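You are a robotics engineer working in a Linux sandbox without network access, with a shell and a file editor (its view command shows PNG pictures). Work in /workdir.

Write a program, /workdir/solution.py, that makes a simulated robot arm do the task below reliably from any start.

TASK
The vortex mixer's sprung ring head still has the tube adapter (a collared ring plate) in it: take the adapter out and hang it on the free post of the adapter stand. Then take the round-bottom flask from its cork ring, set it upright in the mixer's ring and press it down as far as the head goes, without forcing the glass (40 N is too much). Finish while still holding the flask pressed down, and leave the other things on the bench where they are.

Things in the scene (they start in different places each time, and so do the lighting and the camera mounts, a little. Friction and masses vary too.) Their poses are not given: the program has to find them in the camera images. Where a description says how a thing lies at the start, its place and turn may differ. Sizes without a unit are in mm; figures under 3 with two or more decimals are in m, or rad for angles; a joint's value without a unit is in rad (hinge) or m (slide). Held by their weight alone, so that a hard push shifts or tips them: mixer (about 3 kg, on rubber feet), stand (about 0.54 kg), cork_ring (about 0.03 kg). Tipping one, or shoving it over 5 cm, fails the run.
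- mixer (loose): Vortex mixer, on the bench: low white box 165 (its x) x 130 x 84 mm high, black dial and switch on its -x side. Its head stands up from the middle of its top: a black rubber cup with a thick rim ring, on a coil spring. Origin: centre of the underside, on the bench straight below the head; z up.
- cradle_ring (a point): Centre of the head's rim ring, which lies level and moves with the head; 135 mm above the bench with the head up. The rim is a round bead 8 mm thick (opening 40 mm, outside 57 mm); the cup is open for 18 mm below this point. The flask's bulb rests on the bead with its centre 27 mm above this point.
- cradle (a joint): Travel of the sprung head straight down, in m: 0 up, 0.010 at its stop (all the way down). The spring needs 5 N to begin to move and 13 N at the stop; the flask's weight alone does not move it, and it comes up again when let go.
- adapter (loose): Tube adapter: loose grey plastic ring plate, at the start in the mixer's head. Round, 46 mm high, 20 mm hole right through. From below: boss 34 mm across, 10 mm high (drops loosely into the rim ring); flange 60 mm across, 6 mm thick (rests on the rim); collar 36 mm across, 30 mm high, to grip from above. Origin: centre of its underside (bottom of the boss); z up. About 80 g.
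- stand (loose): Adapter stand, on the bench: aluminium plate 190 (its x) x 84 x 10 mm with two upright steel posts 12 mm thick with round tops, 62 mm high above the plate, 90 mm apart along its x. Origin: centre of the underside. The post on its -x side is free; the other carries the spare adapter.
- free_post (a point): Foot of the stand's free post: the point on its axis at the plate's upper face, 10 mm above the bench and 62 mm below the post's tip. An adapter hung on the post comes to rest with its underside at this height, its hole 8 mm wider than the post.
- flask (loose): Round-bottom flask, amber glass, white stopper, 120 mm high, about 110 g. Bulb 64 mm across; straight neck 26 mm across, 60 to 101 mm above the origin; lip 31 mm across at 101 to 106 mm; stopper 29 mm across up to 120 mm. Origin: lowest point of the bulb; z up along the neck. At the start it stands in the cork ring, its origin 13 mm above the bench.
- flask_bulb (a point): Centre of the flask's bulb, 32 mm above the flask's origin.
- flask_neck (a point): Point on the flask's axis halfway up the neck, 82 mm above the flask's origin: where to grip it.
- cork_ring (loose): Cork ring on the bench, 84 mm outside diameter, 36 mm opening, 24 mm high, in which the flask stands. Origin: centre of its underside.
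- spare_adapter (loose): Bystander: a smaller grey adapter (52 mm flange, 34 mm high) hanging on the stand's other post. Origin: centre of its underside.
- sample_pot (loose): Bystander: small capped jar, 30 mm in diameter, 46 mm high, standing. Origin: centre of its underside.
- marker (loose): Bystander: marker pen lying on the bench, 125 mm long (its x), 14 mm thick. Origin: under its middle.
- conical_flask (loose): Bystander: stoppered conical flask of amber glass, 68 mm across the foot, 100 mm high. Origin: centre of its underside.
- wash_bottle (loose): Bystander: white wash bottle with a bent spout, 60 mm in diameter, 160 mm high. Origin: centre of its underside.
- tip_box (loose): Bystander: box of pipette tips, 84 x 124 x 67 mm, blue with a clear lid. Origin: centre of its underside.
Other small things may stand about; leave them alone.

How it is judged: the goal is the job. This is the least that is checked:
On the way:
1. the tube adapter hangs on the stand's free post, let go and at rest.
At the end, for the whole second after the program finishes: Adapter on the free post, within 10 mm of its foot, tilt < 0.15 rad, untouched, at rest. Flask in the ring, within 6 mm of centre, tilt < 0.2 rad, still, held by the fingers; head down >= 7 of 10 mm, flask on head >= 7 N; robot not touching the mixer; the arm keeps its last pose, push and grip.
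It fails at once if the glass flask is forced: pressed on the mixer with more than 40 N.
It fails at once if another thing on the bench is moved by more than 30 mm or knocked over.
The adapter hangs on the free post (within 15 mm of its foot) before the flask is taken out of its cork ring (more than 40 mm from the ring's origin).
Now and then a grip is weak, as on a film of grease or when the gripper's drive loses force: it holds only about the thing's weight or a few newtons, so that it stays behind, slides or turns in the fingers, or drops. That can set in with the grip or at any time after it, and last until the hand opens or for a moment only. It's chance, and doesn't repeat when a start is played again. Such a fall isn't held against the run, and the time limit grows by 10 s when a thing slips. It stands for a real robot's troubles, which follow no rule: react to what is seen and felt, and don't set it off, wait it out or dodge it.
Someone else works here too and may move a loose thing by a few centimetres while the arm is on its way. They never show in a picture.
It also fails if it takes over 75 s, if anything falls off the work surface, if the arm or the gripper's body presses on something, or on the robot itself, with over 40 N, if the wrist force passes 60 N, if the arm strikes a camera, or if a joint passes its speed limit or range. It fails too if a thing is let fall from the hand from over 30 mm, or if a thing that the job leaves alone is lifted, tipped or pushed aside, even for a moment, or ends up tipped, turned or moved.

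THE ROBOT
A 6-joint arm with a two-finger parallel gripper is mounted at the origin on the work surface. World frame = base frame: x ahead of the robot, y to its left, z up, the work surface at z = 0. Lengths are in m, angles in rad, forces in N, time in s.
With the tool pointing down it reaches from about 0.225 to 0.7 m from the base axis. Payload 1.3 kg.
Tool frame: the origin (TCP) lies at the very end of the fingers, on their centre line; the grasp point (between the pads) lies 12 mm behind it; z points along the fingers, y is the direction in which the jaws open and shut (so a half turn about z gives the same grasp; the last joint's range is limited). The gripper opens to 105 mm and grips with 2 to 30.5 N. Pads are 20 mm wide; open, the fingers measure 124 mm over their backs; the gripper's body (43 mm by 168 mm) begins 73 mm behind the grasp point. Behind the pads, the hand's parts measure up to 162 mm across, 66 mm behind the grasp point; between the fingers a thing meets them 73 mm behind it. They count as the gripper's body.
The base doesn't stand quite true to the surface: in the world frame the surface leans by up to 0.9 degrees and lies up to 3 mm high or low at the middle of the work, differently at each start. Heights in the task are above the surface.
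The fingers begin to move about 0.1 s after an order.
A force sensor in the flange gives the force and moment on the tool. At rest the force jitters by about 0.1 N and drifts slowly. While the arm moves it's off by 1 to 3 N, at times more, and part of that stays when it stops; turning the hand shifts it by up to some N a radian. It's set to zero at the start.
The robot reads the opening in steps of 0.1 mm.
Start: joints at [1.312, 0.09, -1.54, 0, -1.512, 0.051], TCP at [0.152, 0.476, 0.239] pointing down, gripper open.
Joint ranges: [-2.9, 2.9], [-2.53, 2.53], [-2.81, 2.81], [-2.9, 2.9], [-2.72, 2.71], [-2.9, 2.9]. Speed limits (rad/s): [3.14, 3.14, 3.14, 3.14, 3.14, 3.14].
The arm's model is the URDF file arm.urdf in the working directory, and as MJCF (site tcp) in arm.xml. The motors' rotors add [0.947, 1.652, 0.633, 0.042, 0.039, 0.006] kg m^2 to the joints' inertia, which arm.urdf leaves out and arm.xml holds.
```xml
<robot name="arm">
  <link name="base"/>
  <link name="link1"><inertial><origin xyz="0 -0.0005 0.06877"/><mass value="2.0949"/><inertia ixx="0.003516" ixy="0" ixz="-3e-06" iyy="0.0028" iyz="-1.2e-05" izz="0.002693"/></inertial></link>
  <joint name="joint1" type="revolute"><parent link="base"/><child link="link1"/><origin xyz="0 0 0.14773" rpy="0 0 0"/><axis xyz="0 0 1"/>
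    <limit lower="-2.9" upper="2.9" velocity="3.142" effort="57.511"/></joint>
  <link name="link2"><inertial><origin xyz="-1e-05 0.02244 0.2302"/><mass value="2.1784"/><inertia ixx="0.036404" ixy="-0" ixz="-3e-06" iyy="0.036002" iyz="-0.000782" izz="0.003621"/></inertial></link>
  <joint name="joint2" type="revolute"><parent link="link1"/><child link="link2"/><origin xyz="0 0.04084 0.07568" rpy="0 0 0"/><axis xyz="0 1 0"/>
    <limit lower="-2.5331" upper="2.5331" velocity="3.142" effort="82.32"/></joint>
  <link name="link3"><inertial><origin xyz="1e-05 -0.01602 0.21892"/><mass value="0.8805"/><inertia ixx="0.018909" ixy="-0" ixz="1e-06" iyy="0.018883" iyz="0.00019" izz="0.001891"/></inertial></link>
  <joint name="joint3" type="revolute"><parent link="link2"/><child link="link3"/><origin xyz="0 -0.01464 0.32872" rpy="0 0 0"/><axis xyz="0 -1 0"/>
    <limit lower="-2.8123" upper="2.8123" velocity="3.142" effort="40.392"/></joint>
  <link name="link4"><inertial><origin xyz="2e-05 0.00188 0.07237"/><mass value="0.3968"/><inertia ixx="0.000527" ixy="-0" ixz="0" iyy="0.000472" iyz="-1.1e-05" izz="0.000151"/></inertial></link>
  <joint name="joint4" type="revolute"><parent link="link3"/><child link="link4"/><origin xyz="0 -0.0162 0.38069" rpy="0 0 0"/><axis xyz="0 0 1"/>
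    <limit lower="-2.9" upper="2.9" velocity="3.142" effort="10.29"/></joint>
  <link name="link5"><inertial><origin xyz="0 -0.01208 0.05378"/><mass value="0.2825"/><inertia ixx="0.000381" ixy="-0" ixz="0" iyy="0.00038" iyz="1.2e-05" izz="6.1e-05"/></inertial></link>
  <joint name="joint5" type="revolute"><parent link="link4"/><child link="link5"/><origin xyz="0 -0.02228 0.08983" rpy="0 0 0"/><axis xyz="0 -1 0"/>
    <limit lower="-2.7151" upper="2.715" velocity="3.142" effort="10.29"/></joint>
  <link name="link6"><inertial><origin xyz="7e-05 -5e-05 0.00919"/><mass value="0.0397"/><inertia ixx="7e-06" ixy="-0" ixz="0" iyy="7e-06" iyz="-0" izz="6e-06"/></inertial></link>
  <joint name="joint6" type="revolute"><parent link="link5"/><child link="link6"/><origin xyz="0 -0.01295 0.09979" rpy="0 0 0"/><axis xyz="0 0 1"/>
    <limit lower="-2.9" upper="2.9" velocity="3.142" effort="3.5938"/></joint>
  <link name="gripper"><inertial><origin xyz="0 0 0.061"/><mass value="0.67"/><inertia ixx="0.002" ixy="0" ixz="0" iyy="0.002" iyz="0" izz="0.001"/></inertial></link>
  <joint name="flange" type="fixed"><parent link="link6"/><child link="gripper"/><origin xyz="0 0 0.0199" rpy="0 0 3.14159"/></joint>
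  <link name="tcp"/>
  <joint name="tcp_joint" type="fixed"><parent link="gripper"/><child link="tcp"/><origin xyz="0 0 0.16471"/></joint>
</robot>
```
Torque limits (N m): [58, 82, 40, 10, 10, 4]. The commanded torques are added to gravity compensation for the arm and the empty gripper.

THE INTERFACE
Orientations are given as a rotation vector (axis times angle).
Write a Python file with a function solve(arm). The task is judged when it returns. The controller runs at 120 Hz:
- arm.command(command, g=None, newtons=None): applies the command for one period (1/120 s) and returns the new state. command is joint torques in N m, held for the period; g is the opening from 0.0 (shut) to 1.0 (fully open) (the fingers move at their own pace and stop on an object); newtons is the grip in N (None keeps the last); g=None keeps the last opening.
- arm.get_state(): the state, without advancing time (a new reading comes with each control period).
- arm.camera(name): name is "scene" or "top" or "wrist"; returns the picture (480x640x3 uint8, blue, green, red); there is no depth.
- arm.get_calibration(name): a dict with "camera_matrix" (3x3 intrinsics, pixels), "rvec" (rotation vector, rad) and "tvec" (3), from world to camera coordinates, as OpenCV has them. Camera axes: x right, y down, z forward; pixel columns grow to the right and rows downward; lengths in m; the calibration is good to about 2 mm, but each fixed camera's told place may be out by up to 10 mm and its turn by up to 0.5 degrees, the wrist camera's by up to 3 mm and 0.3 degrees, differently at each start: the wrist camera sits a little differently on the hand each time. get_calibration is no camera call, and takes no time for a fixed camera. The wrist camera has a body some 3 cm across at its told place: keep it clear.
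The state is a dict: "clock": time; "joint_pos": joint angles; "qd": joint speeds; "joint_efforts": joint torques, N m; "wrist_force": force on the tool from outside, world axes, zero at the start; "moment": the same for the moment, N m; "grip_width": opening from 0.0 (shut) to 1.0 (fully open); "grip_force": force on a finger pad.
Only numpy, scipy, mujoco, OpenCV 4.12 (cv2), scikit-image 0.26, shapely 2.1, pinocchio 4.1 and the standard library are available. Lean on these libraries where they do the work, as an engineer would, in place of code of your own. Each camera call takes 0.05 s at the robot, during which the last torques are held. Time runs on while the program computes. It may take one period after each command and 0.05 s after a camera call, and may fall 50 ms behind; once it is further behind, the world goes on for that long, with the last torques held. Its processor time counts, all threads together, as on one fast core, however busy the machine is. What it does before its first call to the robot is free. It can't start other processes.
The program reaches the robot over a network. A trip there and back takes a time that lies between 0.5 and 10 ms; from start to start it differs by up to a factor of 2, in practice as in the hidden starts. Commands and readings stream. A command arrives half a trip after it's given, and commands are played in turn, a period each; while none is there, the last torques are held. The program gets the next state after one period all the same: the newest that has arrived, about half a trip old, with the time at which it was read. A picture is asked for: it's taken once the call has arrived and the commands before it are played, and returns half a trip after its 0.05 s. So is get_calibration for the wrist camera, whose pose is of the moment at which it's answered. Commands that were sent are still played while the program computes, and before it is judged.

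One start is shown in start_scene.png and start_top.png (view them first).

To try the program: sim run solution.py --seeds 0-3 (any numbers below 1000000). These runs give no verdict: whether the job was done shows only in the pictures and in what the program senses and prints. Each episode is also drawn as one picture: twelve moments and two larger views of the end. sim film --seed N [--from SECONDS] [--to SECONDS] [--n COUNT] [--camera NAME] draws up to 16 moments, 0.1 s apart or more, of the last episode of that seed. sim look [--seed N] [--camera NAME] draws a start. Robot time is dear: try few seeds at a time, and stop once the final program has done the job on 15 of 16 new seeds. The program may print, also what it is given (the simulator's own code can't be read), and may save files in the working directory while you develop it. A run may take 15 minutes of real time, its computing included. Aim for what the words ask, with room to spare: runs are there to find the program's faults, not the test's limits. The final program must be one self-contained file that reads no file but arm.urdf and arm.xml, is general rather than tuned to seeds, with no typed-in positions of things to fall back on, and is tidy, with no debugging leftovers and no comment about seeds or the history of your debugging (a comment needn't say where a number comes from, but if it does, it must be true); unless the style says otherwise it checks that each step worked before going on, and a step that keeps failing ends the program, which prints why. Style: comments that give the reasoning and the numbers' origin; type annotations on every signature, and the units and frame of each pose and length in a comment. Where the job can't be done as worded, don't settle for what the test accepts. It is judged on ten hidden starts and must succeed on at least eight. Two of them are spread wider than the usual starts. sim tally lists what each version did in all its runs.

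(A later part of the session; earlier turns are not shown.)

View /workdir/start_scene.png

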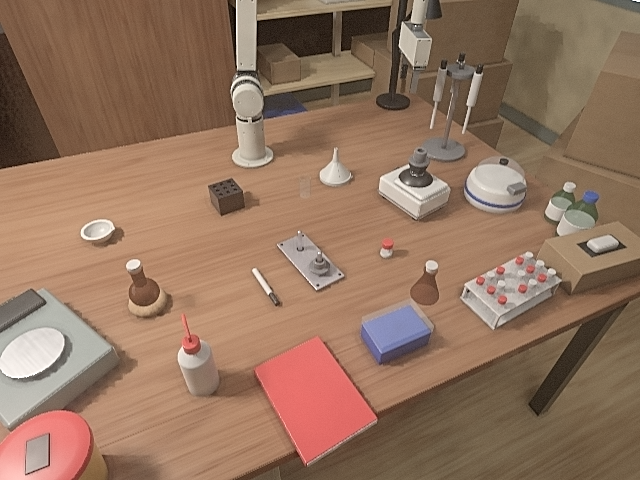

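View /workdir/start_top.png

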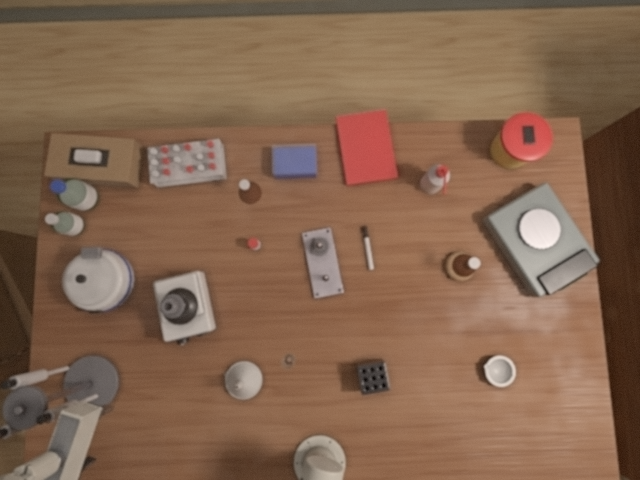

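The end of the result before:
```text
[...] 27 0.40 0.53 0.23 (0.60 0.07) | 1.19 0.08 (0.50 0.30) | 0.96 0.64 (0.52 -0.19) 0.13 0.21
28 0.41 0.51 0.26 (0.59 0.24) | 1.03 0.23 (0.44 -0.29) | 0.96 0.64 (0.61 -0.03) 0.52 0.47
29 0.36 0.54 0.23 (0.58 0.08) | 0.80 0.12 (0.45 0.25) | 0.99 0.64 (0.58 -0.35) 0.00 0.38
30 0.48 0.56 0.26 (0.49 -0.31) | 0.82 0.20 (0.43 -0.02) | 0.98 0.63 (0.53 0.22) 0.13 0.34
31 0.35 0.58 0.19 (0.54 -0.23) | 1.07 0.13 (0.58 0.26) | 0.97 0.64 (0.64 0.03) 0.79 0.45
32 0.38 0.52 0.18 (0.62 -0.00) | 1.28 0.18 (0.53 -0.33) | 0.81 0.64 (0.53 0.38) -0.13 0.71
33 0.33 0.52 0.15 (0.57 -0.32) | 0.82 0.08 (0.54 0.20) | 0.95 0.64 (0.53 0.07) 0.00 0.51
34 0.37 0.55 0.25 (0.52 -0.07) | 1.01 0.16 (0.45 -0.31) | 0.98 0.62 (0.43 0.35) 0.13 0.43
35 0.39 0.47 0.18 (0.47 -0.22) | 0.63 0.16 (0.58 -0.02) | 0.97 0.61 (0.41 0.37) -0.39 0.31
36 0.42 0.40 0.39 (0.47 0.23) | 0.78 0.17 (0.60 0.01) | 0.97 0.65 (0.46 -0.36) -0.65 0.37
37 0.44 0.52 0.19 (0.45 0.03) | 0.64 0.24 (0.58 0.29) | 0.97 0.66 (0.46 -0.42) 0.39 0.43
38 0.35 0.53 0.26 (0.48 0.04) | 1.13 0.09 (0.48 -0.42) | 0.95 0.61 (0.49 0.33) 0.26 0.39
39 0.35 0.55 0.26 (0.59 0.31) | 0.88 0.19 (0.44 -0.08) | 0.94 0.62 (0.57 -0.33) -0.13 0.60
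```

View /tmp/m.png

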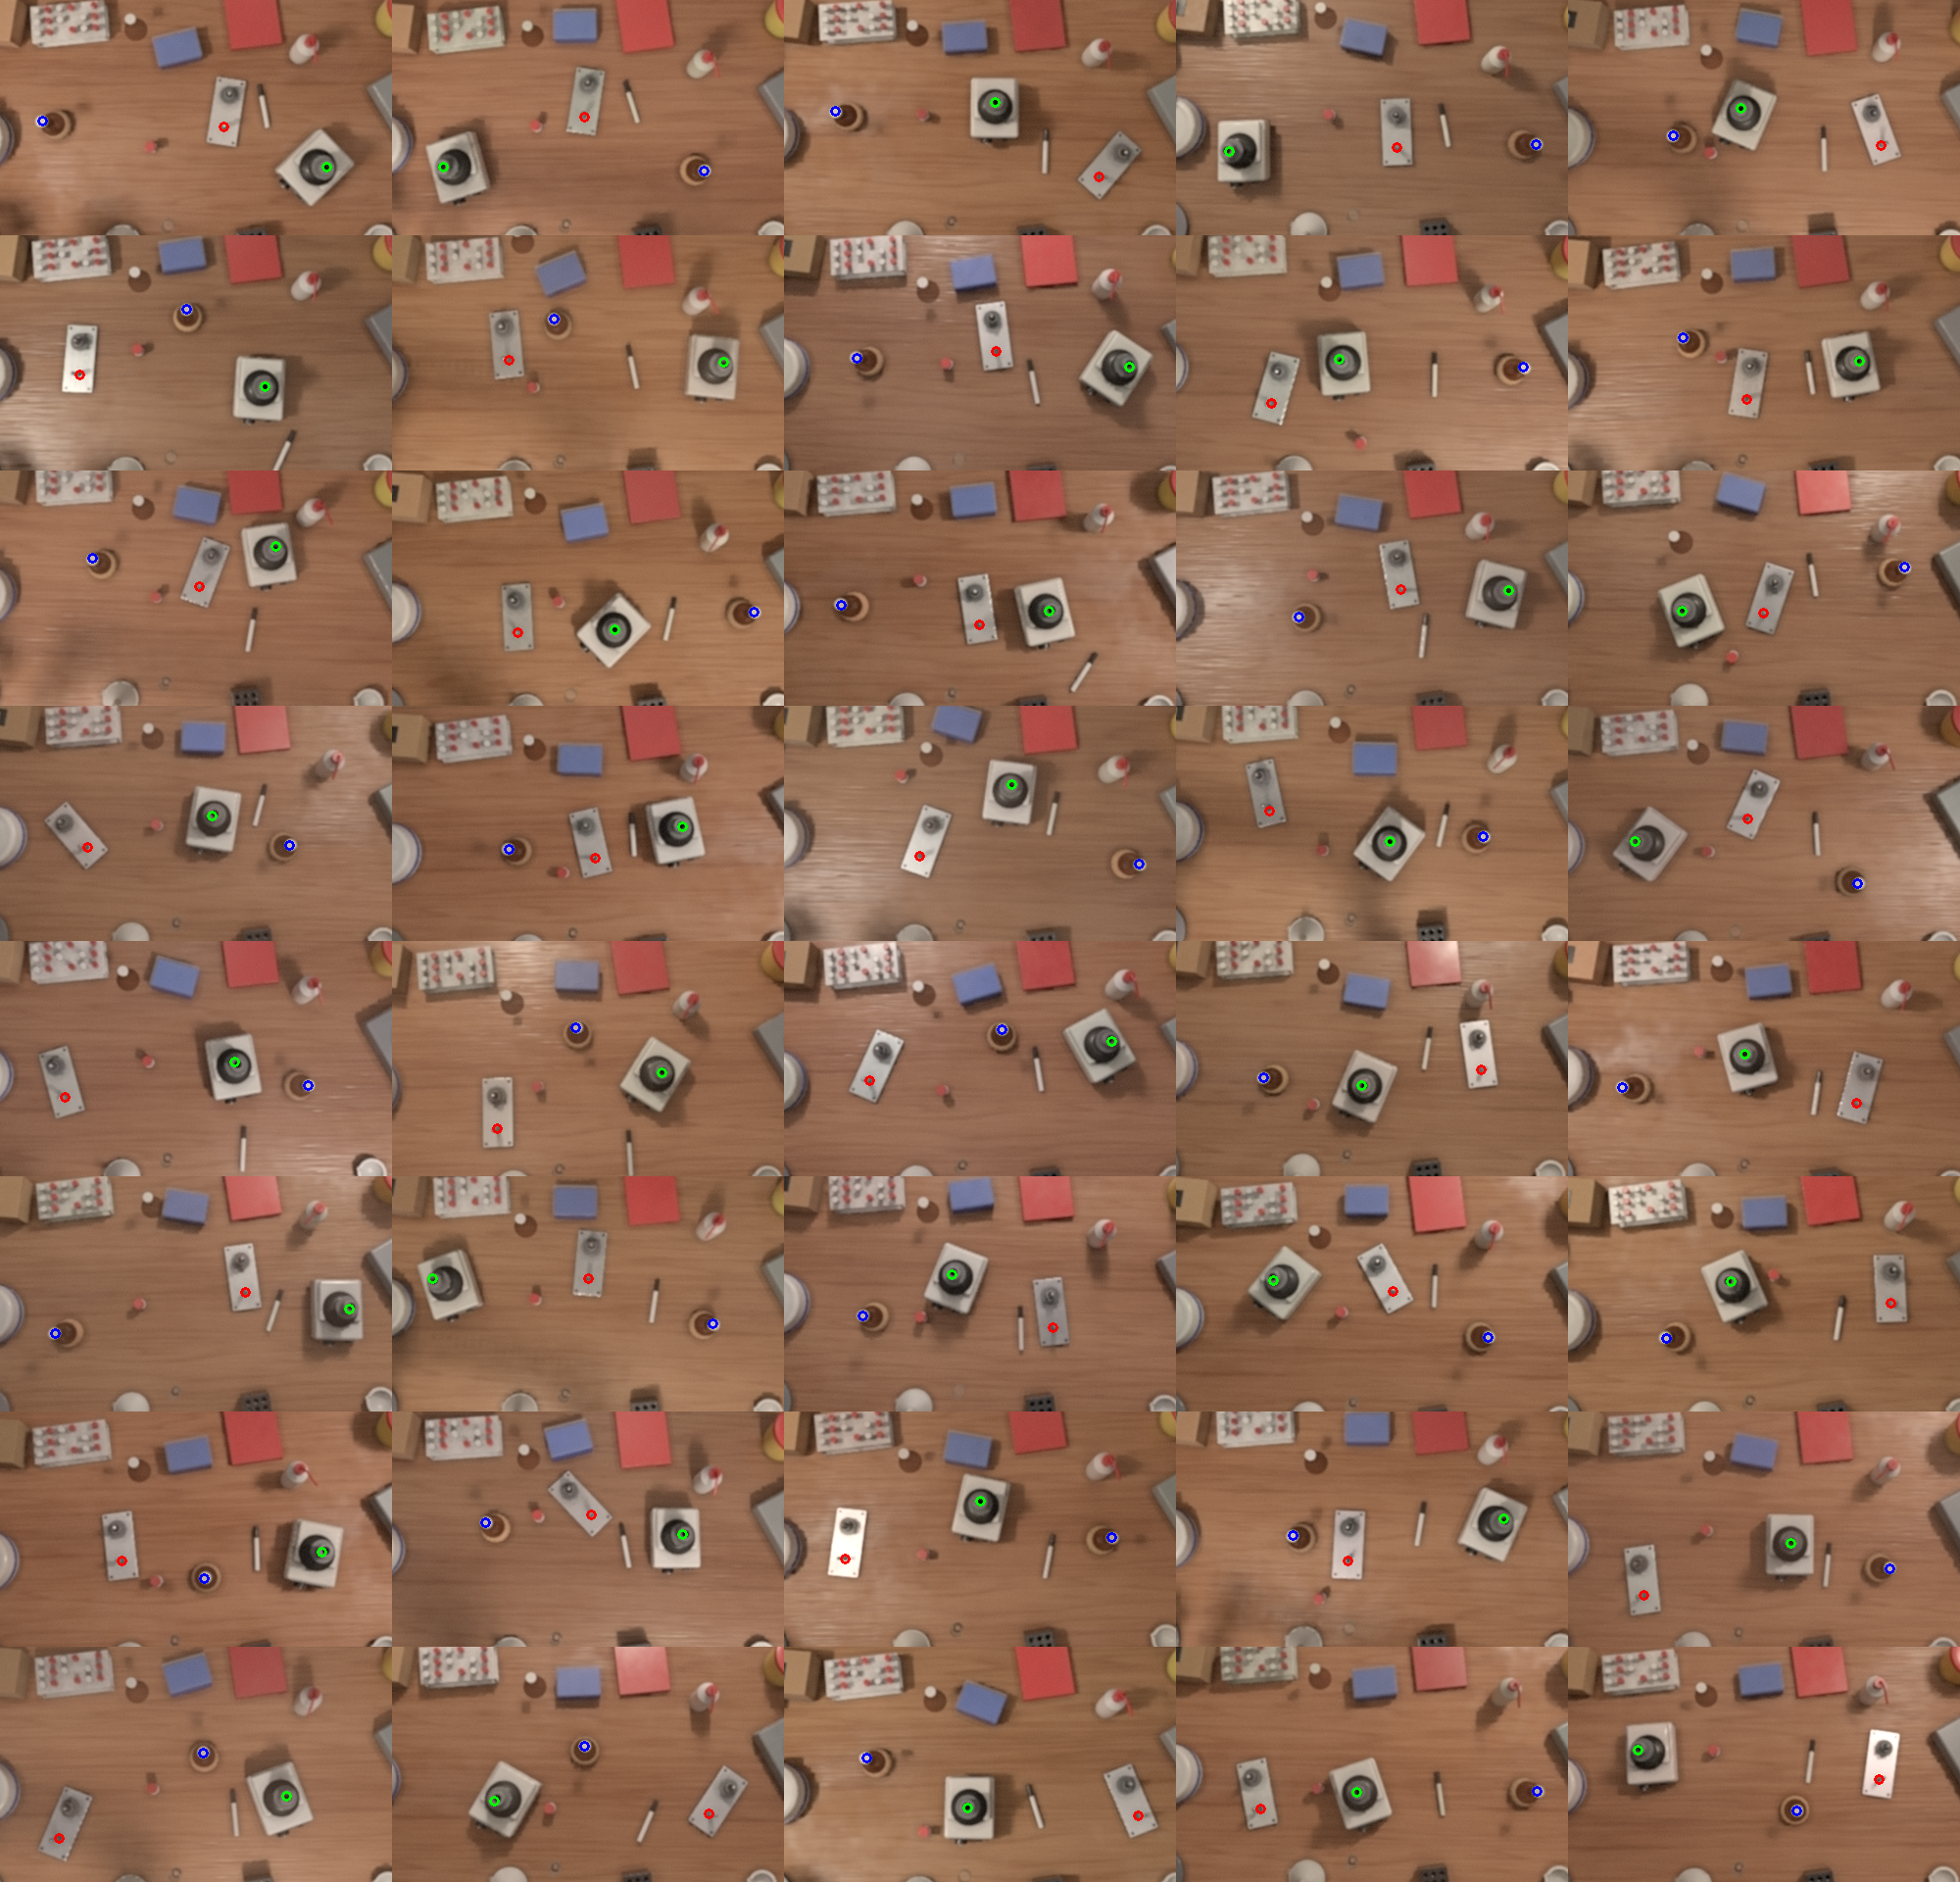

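```bash
cd /workdir; cat > dev/probe1.py <<'E'
import numpy as np, cv2, pickle, time, mujoco, sys
from scipy.spatial.transform import Rotation as Rot
exec(open('dev/coarse.py').read().split("if __name__")[0].replace('@dataclass\nclass View:\n','class View:\n    def __init__(s,*a): s.image,s.K,s.R,s.p=a\n'))
DT=1/120
def down(yaw): return Rot.from_euler('z',yaw).as_matrix()@np.diag([1.,-1,-1])
class Rb:
    def __init__(s,arm,m):
        s.arm=arm; s.m=m; s.d=mujoco.MjData(m); s.s=arm.get_state(); s.q=s.s['joint_pos'].copy(); s.v=np.zeros(6); s.I=np.zeros(6); s.log=[]; s.g=1; s.N=20
    def fk(s,q):
        s.d.qpos[:]=q; mujoco.mj_kinematics(s.m,s.d); mujoco.mj_comPos(s.m,s.d)
        return s.d.site_xpos[0].copy(),s.d.site_xmat[0].reshape(3,3).copy()
    def ik(s,p,R,q):
        q=q.copy(); J=np.zeros((6,6))
        for i in range(30):
            a,B=s.fk(q); e=np.r_[p-a,cv2.Rodrigues(R@B.T)[0].ravel()]
            if abs(e).max()<1e-6: break
            mujoco.mj_jacSite(s.m,s.d,J[:3],J[3:],0); dq=np.linalg.solve(J.T@J+1e-6*np.eye(6),J.T@e); q+=dq/max(1,abs(dq).max()/0.3)
        return q
    def step(s,q,v,a):
        st=s.s; e=q-st['joint_pos']; ev=v-st['qd']; w=18
        s.I+=e*DT
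        s.d.qpos[:]=st['joint_pos']; s.d.qvel[:]=v; s.d.qacc[:]=a+w*w*e+1.7*w*ev+4*w*w*s.I
        mujoco.mj_inverse(s.m,s.d); tau=s.d.qfrc_inverse.copy()
        s.s=s.arm.command(tau,s.g,s.N); s.q=q
        s.log.append(np.r_[s.s['clock'],q,v,a,tau,s.s['joint_pos'],s.s['qd'],s.s['wrist_force'],s.s['moment'],s.s['grip_width'],s.s['grip_force'],s.s['joint_efforts']])
    def hold(s,T):
        for i in range(int(T/DT)): s.step(s.q,np.zeros(6),np.zeros(6))
    def go(s,p,yaw,T=None):
        q0=s.q.copy(); q1=s.ik(np.array(p),down(yaw),q0); D=q1-q0; T=T or max(0.7,abs(D).max()*1.6); n=int(T/DT); T=n*DT
        for i in range(1,n+1):
            u=i/n; s.step(q0+D*(10*u**3-15*u**4+6*u**5),D*30*(u**2-2*u**3+u**4)/T,D*(60*u-180*u*u+120*u**3)/T/T)
def solve(arm):
    m=mujoco.MjModel.from_xml_path('arm.xml'); m.opt.gravity[:]=0
    r=Rb(arm,m); shots=[]
    def shot(tag,n='wrist'):
        q=r.s['joint_pos'].copy(); im=arm.camera(n); c=arm.get_calibration(n); r.s=arm.get_state(); shots.append((tag,n,im,c,q,r.s['joint_pos'].copy(),r.s['clock'])); return mkview(im,c)
    shot('s','scene'); v=shot('s','top'); mx,fl,st=survey(v); print(mx[0],fl[0],st[0], arm.get_state()['clock'])
    r.hold(0.1); r.go([0.2,0.38,0.28],1.09)
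    M=np.array(mx[0][1:3]); F=np.array(fl[0][1:3]); S=np.array(st[0][1:3])-.045*np.array([np.cos(st[0][3]),np.sin(st[0][3])])
    for tag,P,views in sorted([('mixer',M,[(.03,.26,0),(.03,.26,-1.2),(.03,.26,1.2),(0,.2,0)]),('flask',F,[(.03,.26,0),(.0,.16,0)]),('stand',S,[(.03,.26,0),(.04,.2,0),(0.,.13,0)])],key=lambda t:-np.arctan2(t[1][1],t[1][0])):
        az=np.arctan2(P[1],P[0])
        for b,z,dy in views:
            y=az+dy; r.go([P[0]-b*np.cos(y),P[1]-b*np.sin(y),z],y); r.hold(0.3); shot(tag)
        r.go([*P,.27],az)
    r.g=0; r.hold(1.2); shot('shut')
    pickle.dump((shots,np.array(r.log),M,F,st[0]),open(f'data/p1_{M[0]:.3f}.pkl','wb'))
E
sim run dev/probe1.py --seeds 4-5; ls data
```

```text
seed 4: ran (21.96 s, 0.19 s of it while the program computed)
  peaks (forces smoothed over 0.04 s; joint_speed as a share of its limit): {'wrist_N': 1.56, 'joint_speed': 0.42}
  printed:
    (np.float32(0.50943273), np.float64(0.5700000000000001), np.float64(0.07800000000000074), (np.int64(190), np.int64(266))) (np.float32(0.99329895), np.float64(0.504), np.float64(0.2550000000000009), (np.int64(168), np.int64(325))) (np.float32(0.93004304), np.float64(0.534), np.float64(-0.2939999999999996), np.float64(0.39269908169872414), np.float32(0.47825718)) 0.3083
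seed 5: ran (22.21 s, 0.19 s of it while the program computed)
  peaks (forces smoothed over 0.04 s; joint_speed as a share of its limit): {'wrist_N': 1.91, 'joint_speed': 0.41}
  printed:
    (np.float32(0.45689216), np.float64(0.45), np.float64(-0.16499999999999948), (np.int64(150), np.int64(185))) (np.float32(0.98055255), np.float64(0.654), np.float64(0.02700000000000069), (np.int64(218), np.int64(249))) (np.float32(0.9303951), np.float64(0.543), np.float64(0.33600000000000096), np.float64(0.0), np.float32(0.6427107)) 0.3
seed 4 drawn, picture: /workdir/pics/film_4_4.png
seed 5 drawn, picture: /workdir/pics/film_4_5.png
2 run
look
p0_1799219101269.pkl
p0_1799219101383.pkl
p1_0.450.pkl
p1_0.570.pkl
```

```bash
cd /workdir; cat > /tmp/a.py <<'E'
import numpy as np, cv2, pickle, glob
np.set_printoptions(precision=4,suppress=True,linewidth=200)
for k,f in enumerate(sorted(glob.glob('data/p1*'))):
    shots,L,M,F,S=pickle.load(open(f,'rb'))
    ims=[s[2] for s in shots[2:]]; ims+= [ims[0]*0]*(12-len(ims))
    cv2.imwrite(f'/tmp/m{k}.png',np.vstack([np.hstack(ims[i:i+3]) for i in range(0,12,3)]))
    t=L[:,0]; q,v,a,tau,qm,vm=[L[:,1+6*i:7+6*i] for i in range(6)]
    print(abs(q-qm).max(0)); print(np.unique(np.round(np.diff(t),4),return_counts=True))
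    for s in shots: 
        i=np.searchsorted(t,s[6])-1; print(s[0],(q[i]-s[4])*1e3,(s[5]-s[4])*1e3,tau[i],L[i,37:40])
    print(L[-144::8,43:45].T)
try:
    import matplotlib; print('mpl')
except Exception as e: print(e)
E
python /tmp/a.py
```

View /tmp/m0.png

View /tmp/m1.png

```text
[0.0095 0.0103 0.0142 0.0003 0.0388 0.0829]
(array([0.0083, 0.0084, 0.075 ]), array([1588,  795,    9]))
s [-1611.2894   -66.2251     0.7771    -0.1011   -64.3481     2.1805] [-0.0143  0.0108 -0.0566  0.0139 -0.0069  0.0108] [ 1.3626 -4.6027  1.3959 -0.1776 -0.1398 -0.1441] [ 3.4062 -1.7261 -0.2522]
s [-1611.2751   -66.2359     0.8337    -0.115    -64.3412     2.1697] [ 0.0041  0.0028 -0.0254  0.0101  0.0011 -0.0105] [ 1.3626 -4.6027  1.3959 -0.1776 -0.1398 -0.1441] [ 3.4062 -1.7261 -0.2522]
stand [ 1.4314 -2.5618 -2.0945 -0.1176  2.9489 -6.2782] [ 0.002   0.0031 -0.0055  0.0007  0.8651 -0.0043] [-1.2165  3.26    1.7149 -0.0879  0.4666 -0.0239] [ 0.9123 -0.0276 -0.7323]
stand [ 0.4159  0.1887  0.6546 -0.1102 -3.2798 -5.4974] [ 0.2208 -0.0233 -0.0013  0.0123  0.0117 -0.0054] [ 1.687  -4.8409 -1.8601  0.0498  0.4158 -0.08  ] [ 1.605  -0.4013  0.1054]
stand [-0.5489 -0.9579 -0.3513 -0.1099 -2.1166 -8.4911] [-0.2463  0.0041  0.0171 -0.002   0.005  -0.007 ] [-1.675   4.3775  1.9205 -0.1304  0.4186 -0.1576] [ 1.4795 -0.6343  0.7437]
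flask [ 1.2599 -0.5105 -0.5168 -0.1291  4.6842  1.4734] [-0.0013  0.0067  0.0113  0.0058 -0.0102  0.0044] [-1.2553  4.5845  1.9234 -0.115   0.1085 -0.1284] [ 2.8541 -0.522  -0.5219]
flask [-0.0251 -0.152   0.2726 -0.132  -3.3269 -0.386 ] [-0.031   0.0018 -0.0149 -0.0139  0.0061 -0.0049] [-1.5818  5.2384 -1.9815 -0.0947  0.4166 -0.1306] [ 1.8955 -1.3118 -0.2442]
mixer [ 0.4112  2.1384  1.9083 -0.1246 -4.194  17.2278] [ 0.0073  0.0091  0.0047 -0.0005 -0.0173 -0.0161] [-1.6469 -3.226  -1.538  -0.1668  0.3775  0.0682] [ 3.0794 -1.8948  0.5399]
mixer [ -0.0558  -0.058    0.0234  -0.1132  -2.6599 -24.807 ] [ 0.0079 -0.0043 -0.0011  0.0179  0.0057 -0.0072] [ 1.7212  4.6003  1.978  -0.0312 -0.0114  0.0521] [ 1.7797 -3.6249  0.1882]
mixer [ 0.0561 -0.0301  0.0243 -0.122   1.1692  8.7522] [ 0.0119  0.0049  0.0128 -0.0168  0.0125 -0.0117] [-1.6593  4.0131  2.0896 -0.2483 -0.2968 -0.1117] [ 1.073   0.1382 -0.0767]
mixer [ -0.087   -0.0613   0.0193  -0.1262  -0.5352 -24.504 ] [-0.0037  0.0088 -0.0107  0.0086  0.0011 -0.009 ] [ 1.6487  4.6099 -1.9711 -0.0489  0.4515  0.0529] [ 2.5589 -1.7226  0.3847]
shut [-0.1029 -0.06   -0.5545 -0.1273  3.9229  2.2033] [-0.0222 -0.0003 -0.0035 -0.0164  0.0059  0.0032] [ 1.3626 -4.6027  1.3959 -0.1776 -0.1398 -0.1441] [ 3.4062 -1.7261 -0.2522]
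[[1.     1.     0.9754 0.8656 0.7302 0.5874 0.4435 0.2985 0.1535 0.0416 0.0107 0.0043 0.0043 0.0043 0.0043 0.0043 0.0043 0.0043]
 [0.     0.     0.     0.     0.     0.     0.     0.     0.     0.     0.     0.     0.     0.     0.     0.     0.     0.    ]]
[0.0091 0.0111 0.0127 0.0002 0.0368 0.0884]
(array([0.0083, 0.0084, 0.075 ]), array([1568,  784,    9]))
s [-1832.8146   256.6671   365.2618    -0.1268  -105.9242    -7.1714] [-0.0141  0.0017 -0.0572 -0.008   0.0049  0.0038] [-1.3284 -3.9817  1.0217 -0.2911  0.2795 -0.1295] [2.0623 4.2978 0.0958]
s [-1832.8006   256.6654   365.319     -0.1188  -105.9291    -7.1752] [ 0.0155  0.0277 -0.0266  0.0223 -0.0124 -0.0075] [-1.3284 -3.9817  1.0217 -0.2911  0.2795 -0.1295] [2.0623 4.2978 0.0958]
flask [ 1.3682 -1.2907 -0.8446 -0.1228 -0.2265 -3.2984] [ 0.0083 -0.0054  0.0033 -0.0055  0.0016 -0.0032] [-1.1807  3.9164  1.8942 -0.0819  0.4626  0.0047] [-0.6595  2.7344  0.1841]
flask [ 0.0328 -0.0501  0.3938 -0.1035 -3.6452 -5.8237] [-0.0814  0.0009 -0.0243  0.0006  0.0096 -0.0258] [-1.7327  5.3168 -1.8871 -0.0651  0.4086 -0.049 ] [0.6223 2.2173 0.5623]
mixer [ 1.0387  0.3832  0.3445 -0.1095 -0.0824 -4.1965] [-0.0016  0.0028 -0.029   0.0165  0.4789  0.0161] [-1.3632 -4.6625 -1.956  -0.1169  0.4638 -0.1305] [ 0.5039  3.3813 -0.6917]
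mixer [ -0.0218  -0.1113  -0.1083  -0.098    0.4228 -24.7681] [-0.0136  0.0121 -0.0241  0.0042  0.0055 -0.0185] [ 1.7466  4.9299  1.889   0.0294 -0.4637  0.0521] [ 4.0662  3.8585 -0.1136]
mixer [ 0.0472 -0.1189 -0.0981 -0.0981  0.4341  8.8658] [ 0.0011  0.0076  0.008   0.0262 -0.0042 -0.0163] [-1.6428  3.3985  1.6779 -0.1994 -0.3505 -0.1117] [0.3258 1.2094 0.3524]
mixer [ -0.0583  -0.0296   0.021   -0.1194  -0.5109 -24.7944] [0.0091 0.0135 0.0041 0.0085 0.0004 0.0027] [ 1.6559  4.6954 -1.9041  0.0114  0.4563  0.0517] [ 1.0706  2.9812 -0.0088]
stand [ 1.226   0.3275  0.3535 -0.1074 -1.125   1.8457] [-0.0087  0.0206  0.0105  0.0093 -0.0061 -0.0064] [-1.1552 -4.7246 -1.8982 -0.2181  0.4622 -0.1439] [ 0.7051  3.5681 -0.5025]
stand [ 0.9887  0.3087  0.6615 -0.1135 -3.3669  2.687 ] [ 0.3214 -0.0063 -0.0233 -0.0085 -0.0042 -0.0002] [ 1.6097 -4.6977 -1.9085 -0.0809  0.4079 -0.1206] [2.2832 4.1513 0.4434]
stand [-1.1102 -0.9543 -0.2833 -0.1117 -2.379  -0.5159] [-0.4328 -0.0118 -0.0233 -0.0063  0.0005 -0.0092] [-1.6497  4.4014  1.984  -0.2616  0.4134 -0.1208] [ 1.7724  3.5803 -0.2964]
shut [ 0.1155  0.0757 -0.8426 -0.1342  8.1327 -0.4981] [-0.0047  0.0049 -0.0023 -0.025  -0.0085  0.0074] [-1.3284 -3.9817  1.0217 -0.2911  0.2795 -0.1295] [2.0623 4.2978 0.0958]
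[[1.     1.     0.9754 0.8656 0.7302 0.5874 0.4435 0.2985 0.1535 0.0416 0.0107 0.0043 0.0043 0.0043 0.0043 0.0043 0.0043 0.0043]
 [0.     0.     0.     0.     0.     0.     0.     0.     0.     0.     0.     0.     0.     0.     0.     0.     0.     0.    ]]
No module named 'matplotlib'
```

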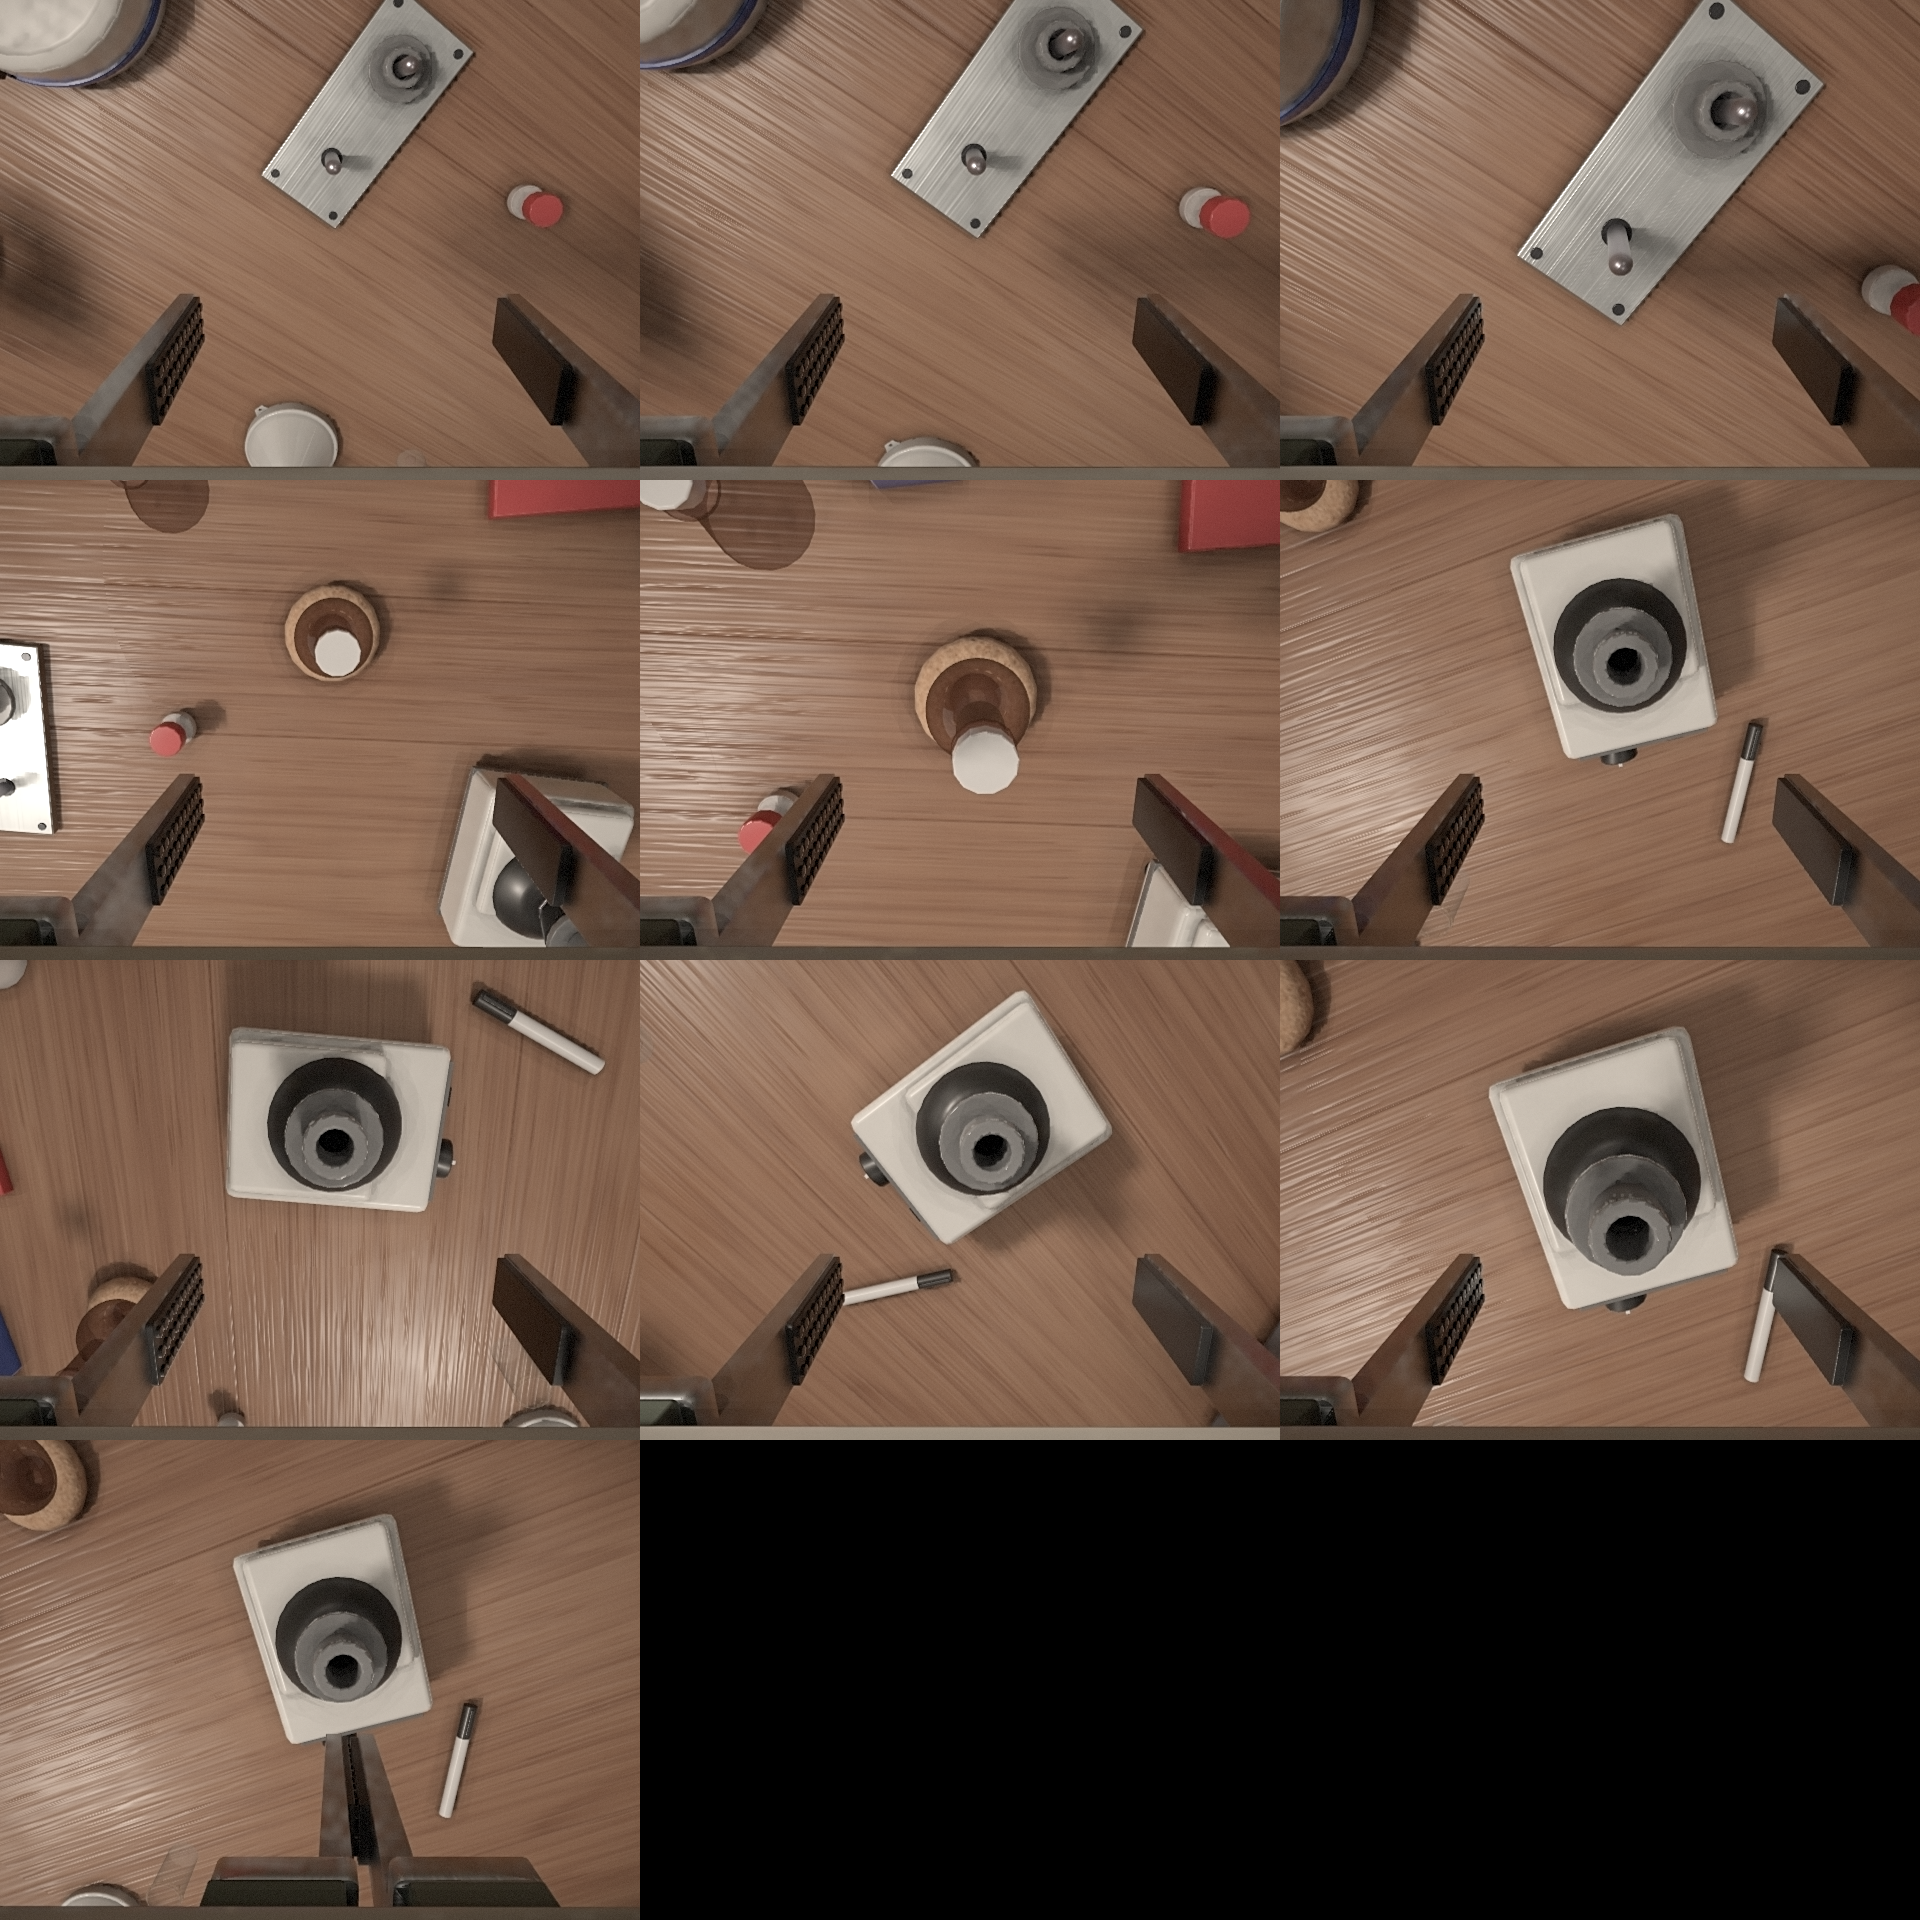

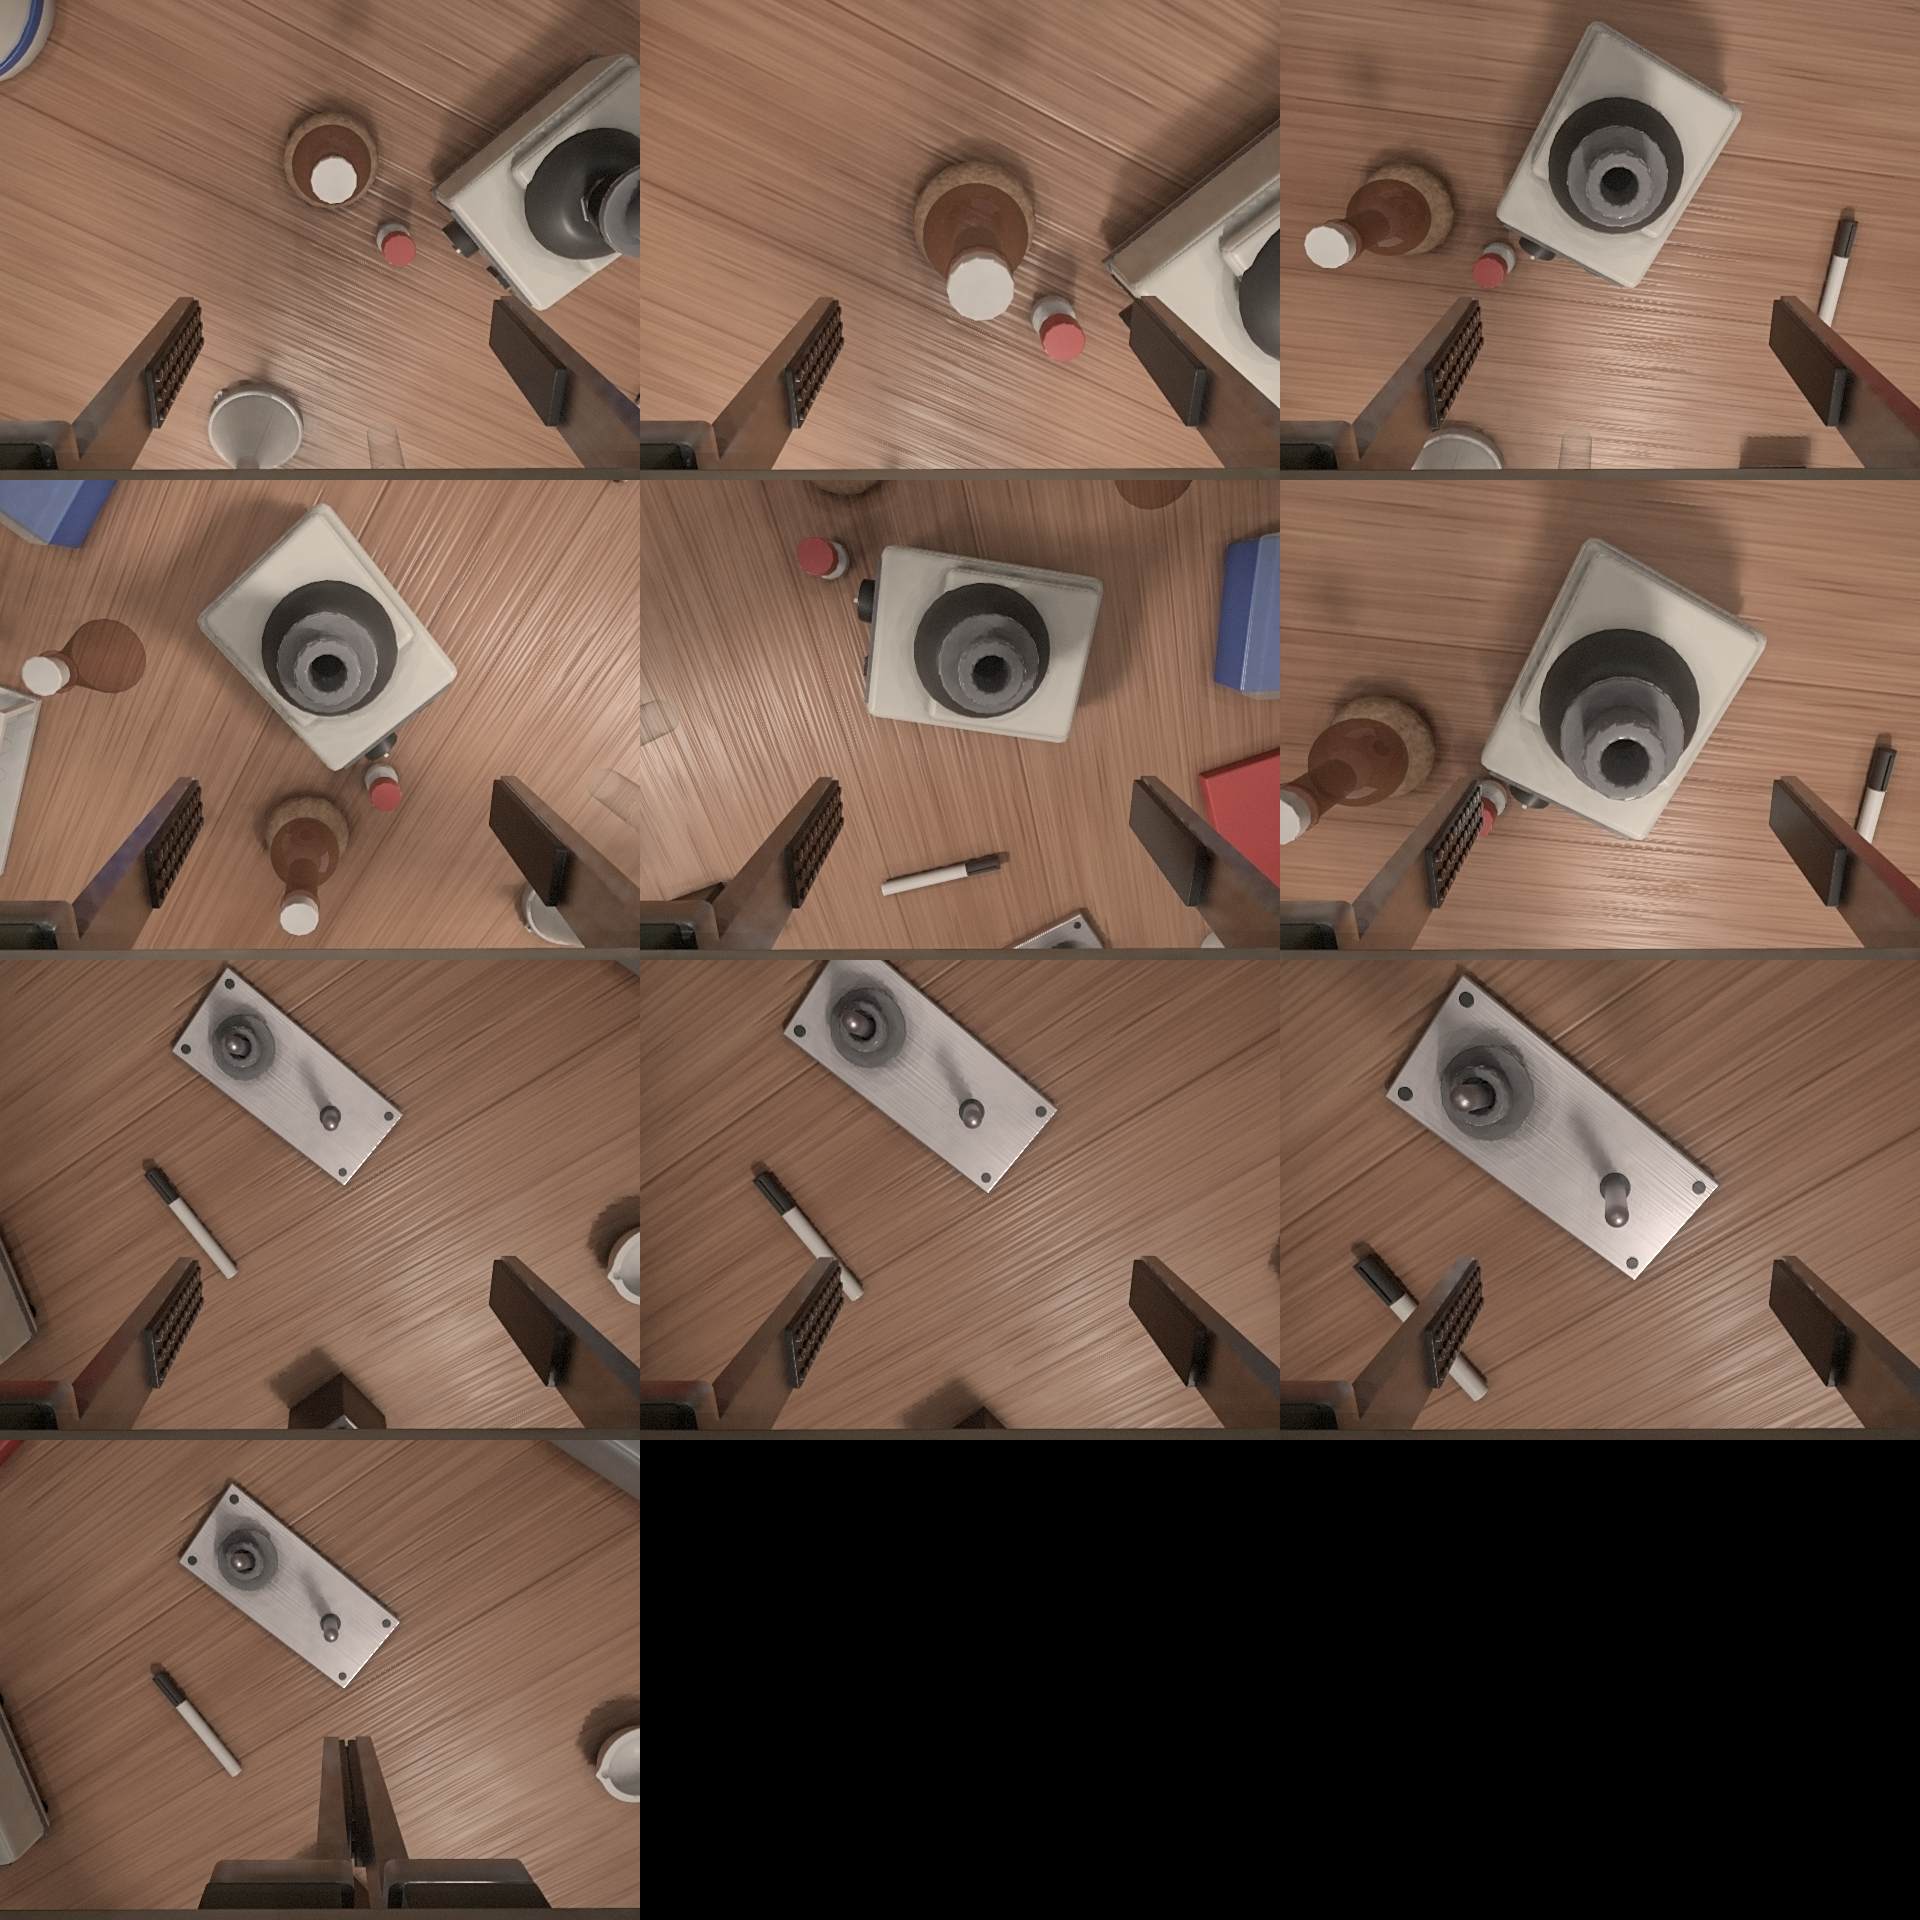

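```bash
cd /workdir; cat > /tmp/a.py <<'E'
import numpy as np, cv2, pickle, glob, mujoco
from scipy.signal import savgol_filter
np.set_printoptions(precision=4,suppress=True,linewidth=200)
m=mujoco.MjModel.from_xml_path('arm.xml'); d=mujoco.MjData(m)
for k,f in enumerate(sorted(glob.glob('data/p1*'))):
    shots,L,M,F,S=pickle.load(open(f,'rb'))
    t=L[:,0]; q,v,a,tau,qm,vm=[L[:,1+6*i:7+6*i] for i in range(6)]
    am=savgol_filter(vm,9,2,deriv=1,delta=1/120,axis=0)
    inv=[];G=[]
    for i in range(len(t)):
        d.qpos[:]=qm[i]; d.qvel[:]=vm[i]; d.qacc[:]=am[i]; m.opt.gravity[2]=0; mujoco.mj_inverse(m,d); inv.append(d.qfrc_inverse.copy())
        d.qvel[:]=0;d.qacc[:]=0; m.opt.gravity[2]=-9.81; mujoco.mj_inverse(m,d); G.append(d.qfrc_inverse.copy())
    inv=np.array(inv);G=np.array(G)
    for j in (0,1,2,4,5):
      best=[]
      for lag in (0,1,2,3):
        r=np.roll(tau[:,j],lag)-inv[:,j]; ok=abs(vm[:,j])>0.02
        A=np.c_[np.sign(vm[:,j]),vm[:,j],np.sign(vm[:,j])*abs(G[:,j]),np.ones(len(t)),inv[:,j]][ok]
        x=np.linalg.lstsq(A,r[ok],rcond=None)[0]; best.append((np.std(A@x-r[ok]),lag,x))
      print(j,min(best,key=lambda b:b[0]),abs(G[:,j]).min(),abs(G[:,j]).max())
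      r=(np.roll(tau[:,j],1)-inv[:,j])*np.sign(vm[:,j]); e=[.004,.01,.02,.05,.1,.2,.5,2]
      print('   ',np.array([np.median(r[(abs(vm[:,j])>a)&(abs(vm[:,j])<b)]) for a,b in zip(e,e[1:])]))
    for s in shots[2:5]:
        d.qpos[:]=s[5]; mujoco.mj_forward(m,d); p=d.site_xpos[0].copy(); R=d.site_xmat[0].reshape(3,3).copy()
        c=s[3]; Rc=cv2.Rodrigues(c['rvec'])[0]; pc=-Rc.T@c['tvec']; print(R.T@(pc-p)*1e3,cv2.Rodrigues(R.T@Rc.T)[0].ravel())
E
python /tmp/a.py 2>&1 | grep -v Warn
```

```text
0 (np.float64(0.05285367228061718), 1, array([ 1.6661,  1.4578,  0.    ,  0.0097, -0.0031])) 0.0 0.0
    [1.6875 1.703  1.728  1.7541 1.8554 2.1972 2.961 ]
1 (np.float64(0.11695288400697924), 1, array([4.4617, 3.9186, 0.0339, 0.0043, 0.0012])) 6.674217729966785 15.21675331661773
    [4.8325 4.8469 4.8929 5.0353 5.4749 6.1426 8.0073]
2 (np.float64(0.0654998286925897), 1, array([0.7108, 0.8074, 0.1528, 0.0039, 0.0129])) 8.024182432328011 8.282667939598745
    [1.9581 1.9557 1.9842 2.0164 2.0885 2.254  2.6137]
4 (np.float64(0.004689576133784414), 1, array([ 0.4719,  0.3994,  0.1231, -0.0002,  0.0238])) 3.16633384711551e-06 0.05162263080683038
    [0.4739 0.4772 0.4846 0.4998 0.5325 0.591  0.7547]
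5 (np.float64(0.000734461032400513), 2, array([   0.1517,    0.1713, 1195.867 ,    0.    ,   -0.0372])) 2.4210767939070177e-11 6.91877951035369e-07
    [0.1524 0.1538 0.1574 0.1629 0.1773 0.213  0.3149]
[  74.3898   -8.1877 -143.8219] [-0.2243 -0.2258  1.5594]
[  74.3997   -8.1826 -143.8338] [-0.2242 -0.2258  1.5594]
[  74.4      -8.2048 -143.8286] [-0.2242 -0.2258  1.5594]
0 (np.float64(0.05629431938020564), 1, array([ 1.6708,  1.4183,  0.    ,  0.0055, -0.0031])) 0.0 0.0
    [1.691  1.692  1.727  1.7457 1.8457 2.1801 2.9666]
1 (np.float64(0.09931368845799157), 1, array([ 4.2265,  4.13  ,  0.0525, -0.0068,  0.008 ])) 6.673057589799027 12.791787774110427
    [4.88   4.8984 4.9771 5.128  5.4103 6.1317 7.0726]
2 (np.float64(0.061451000790657045), 1, array([ 2.4272,  0.8944, -0.0581, -0.0027,  0.0175])) 7.993421726774069 8.26801162243844
    [1.9555 1.963  1.9754 2.0201 2.0877 2.2297 2.4412]
4 (np.float64(0.005078144911173942), 1, array([ 0.4724,  0.4012,  0.0874, -0.0001,  0.0232])) 1.3927814419556483e-05 0.041160031440548916
    [0.4736 0.477  0.485  0.5012 0.5263 0.5939 0.7475]
5 (np.float64(0.0007322022733491156), 1, array([   0.1518,    0.1712, -312.2046,    0.0001,    0.154 ])) 6.350595261250466e-12 7.303280849992738e-07
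    [0.1535 0.1545 0.1572 0.1629 0.1773 0.2126 0.3184]
[  74.4036   -8.1818 -143.8276] [-0.2242 -0.2258  1.5594]
[  74.4047   -8.1894 -143.8422] [-0.2242 -0.2258  1.5594]
[  74.4026   -8.1855 -143.8358] [-0.2242 -0.2258  1.5594]
```

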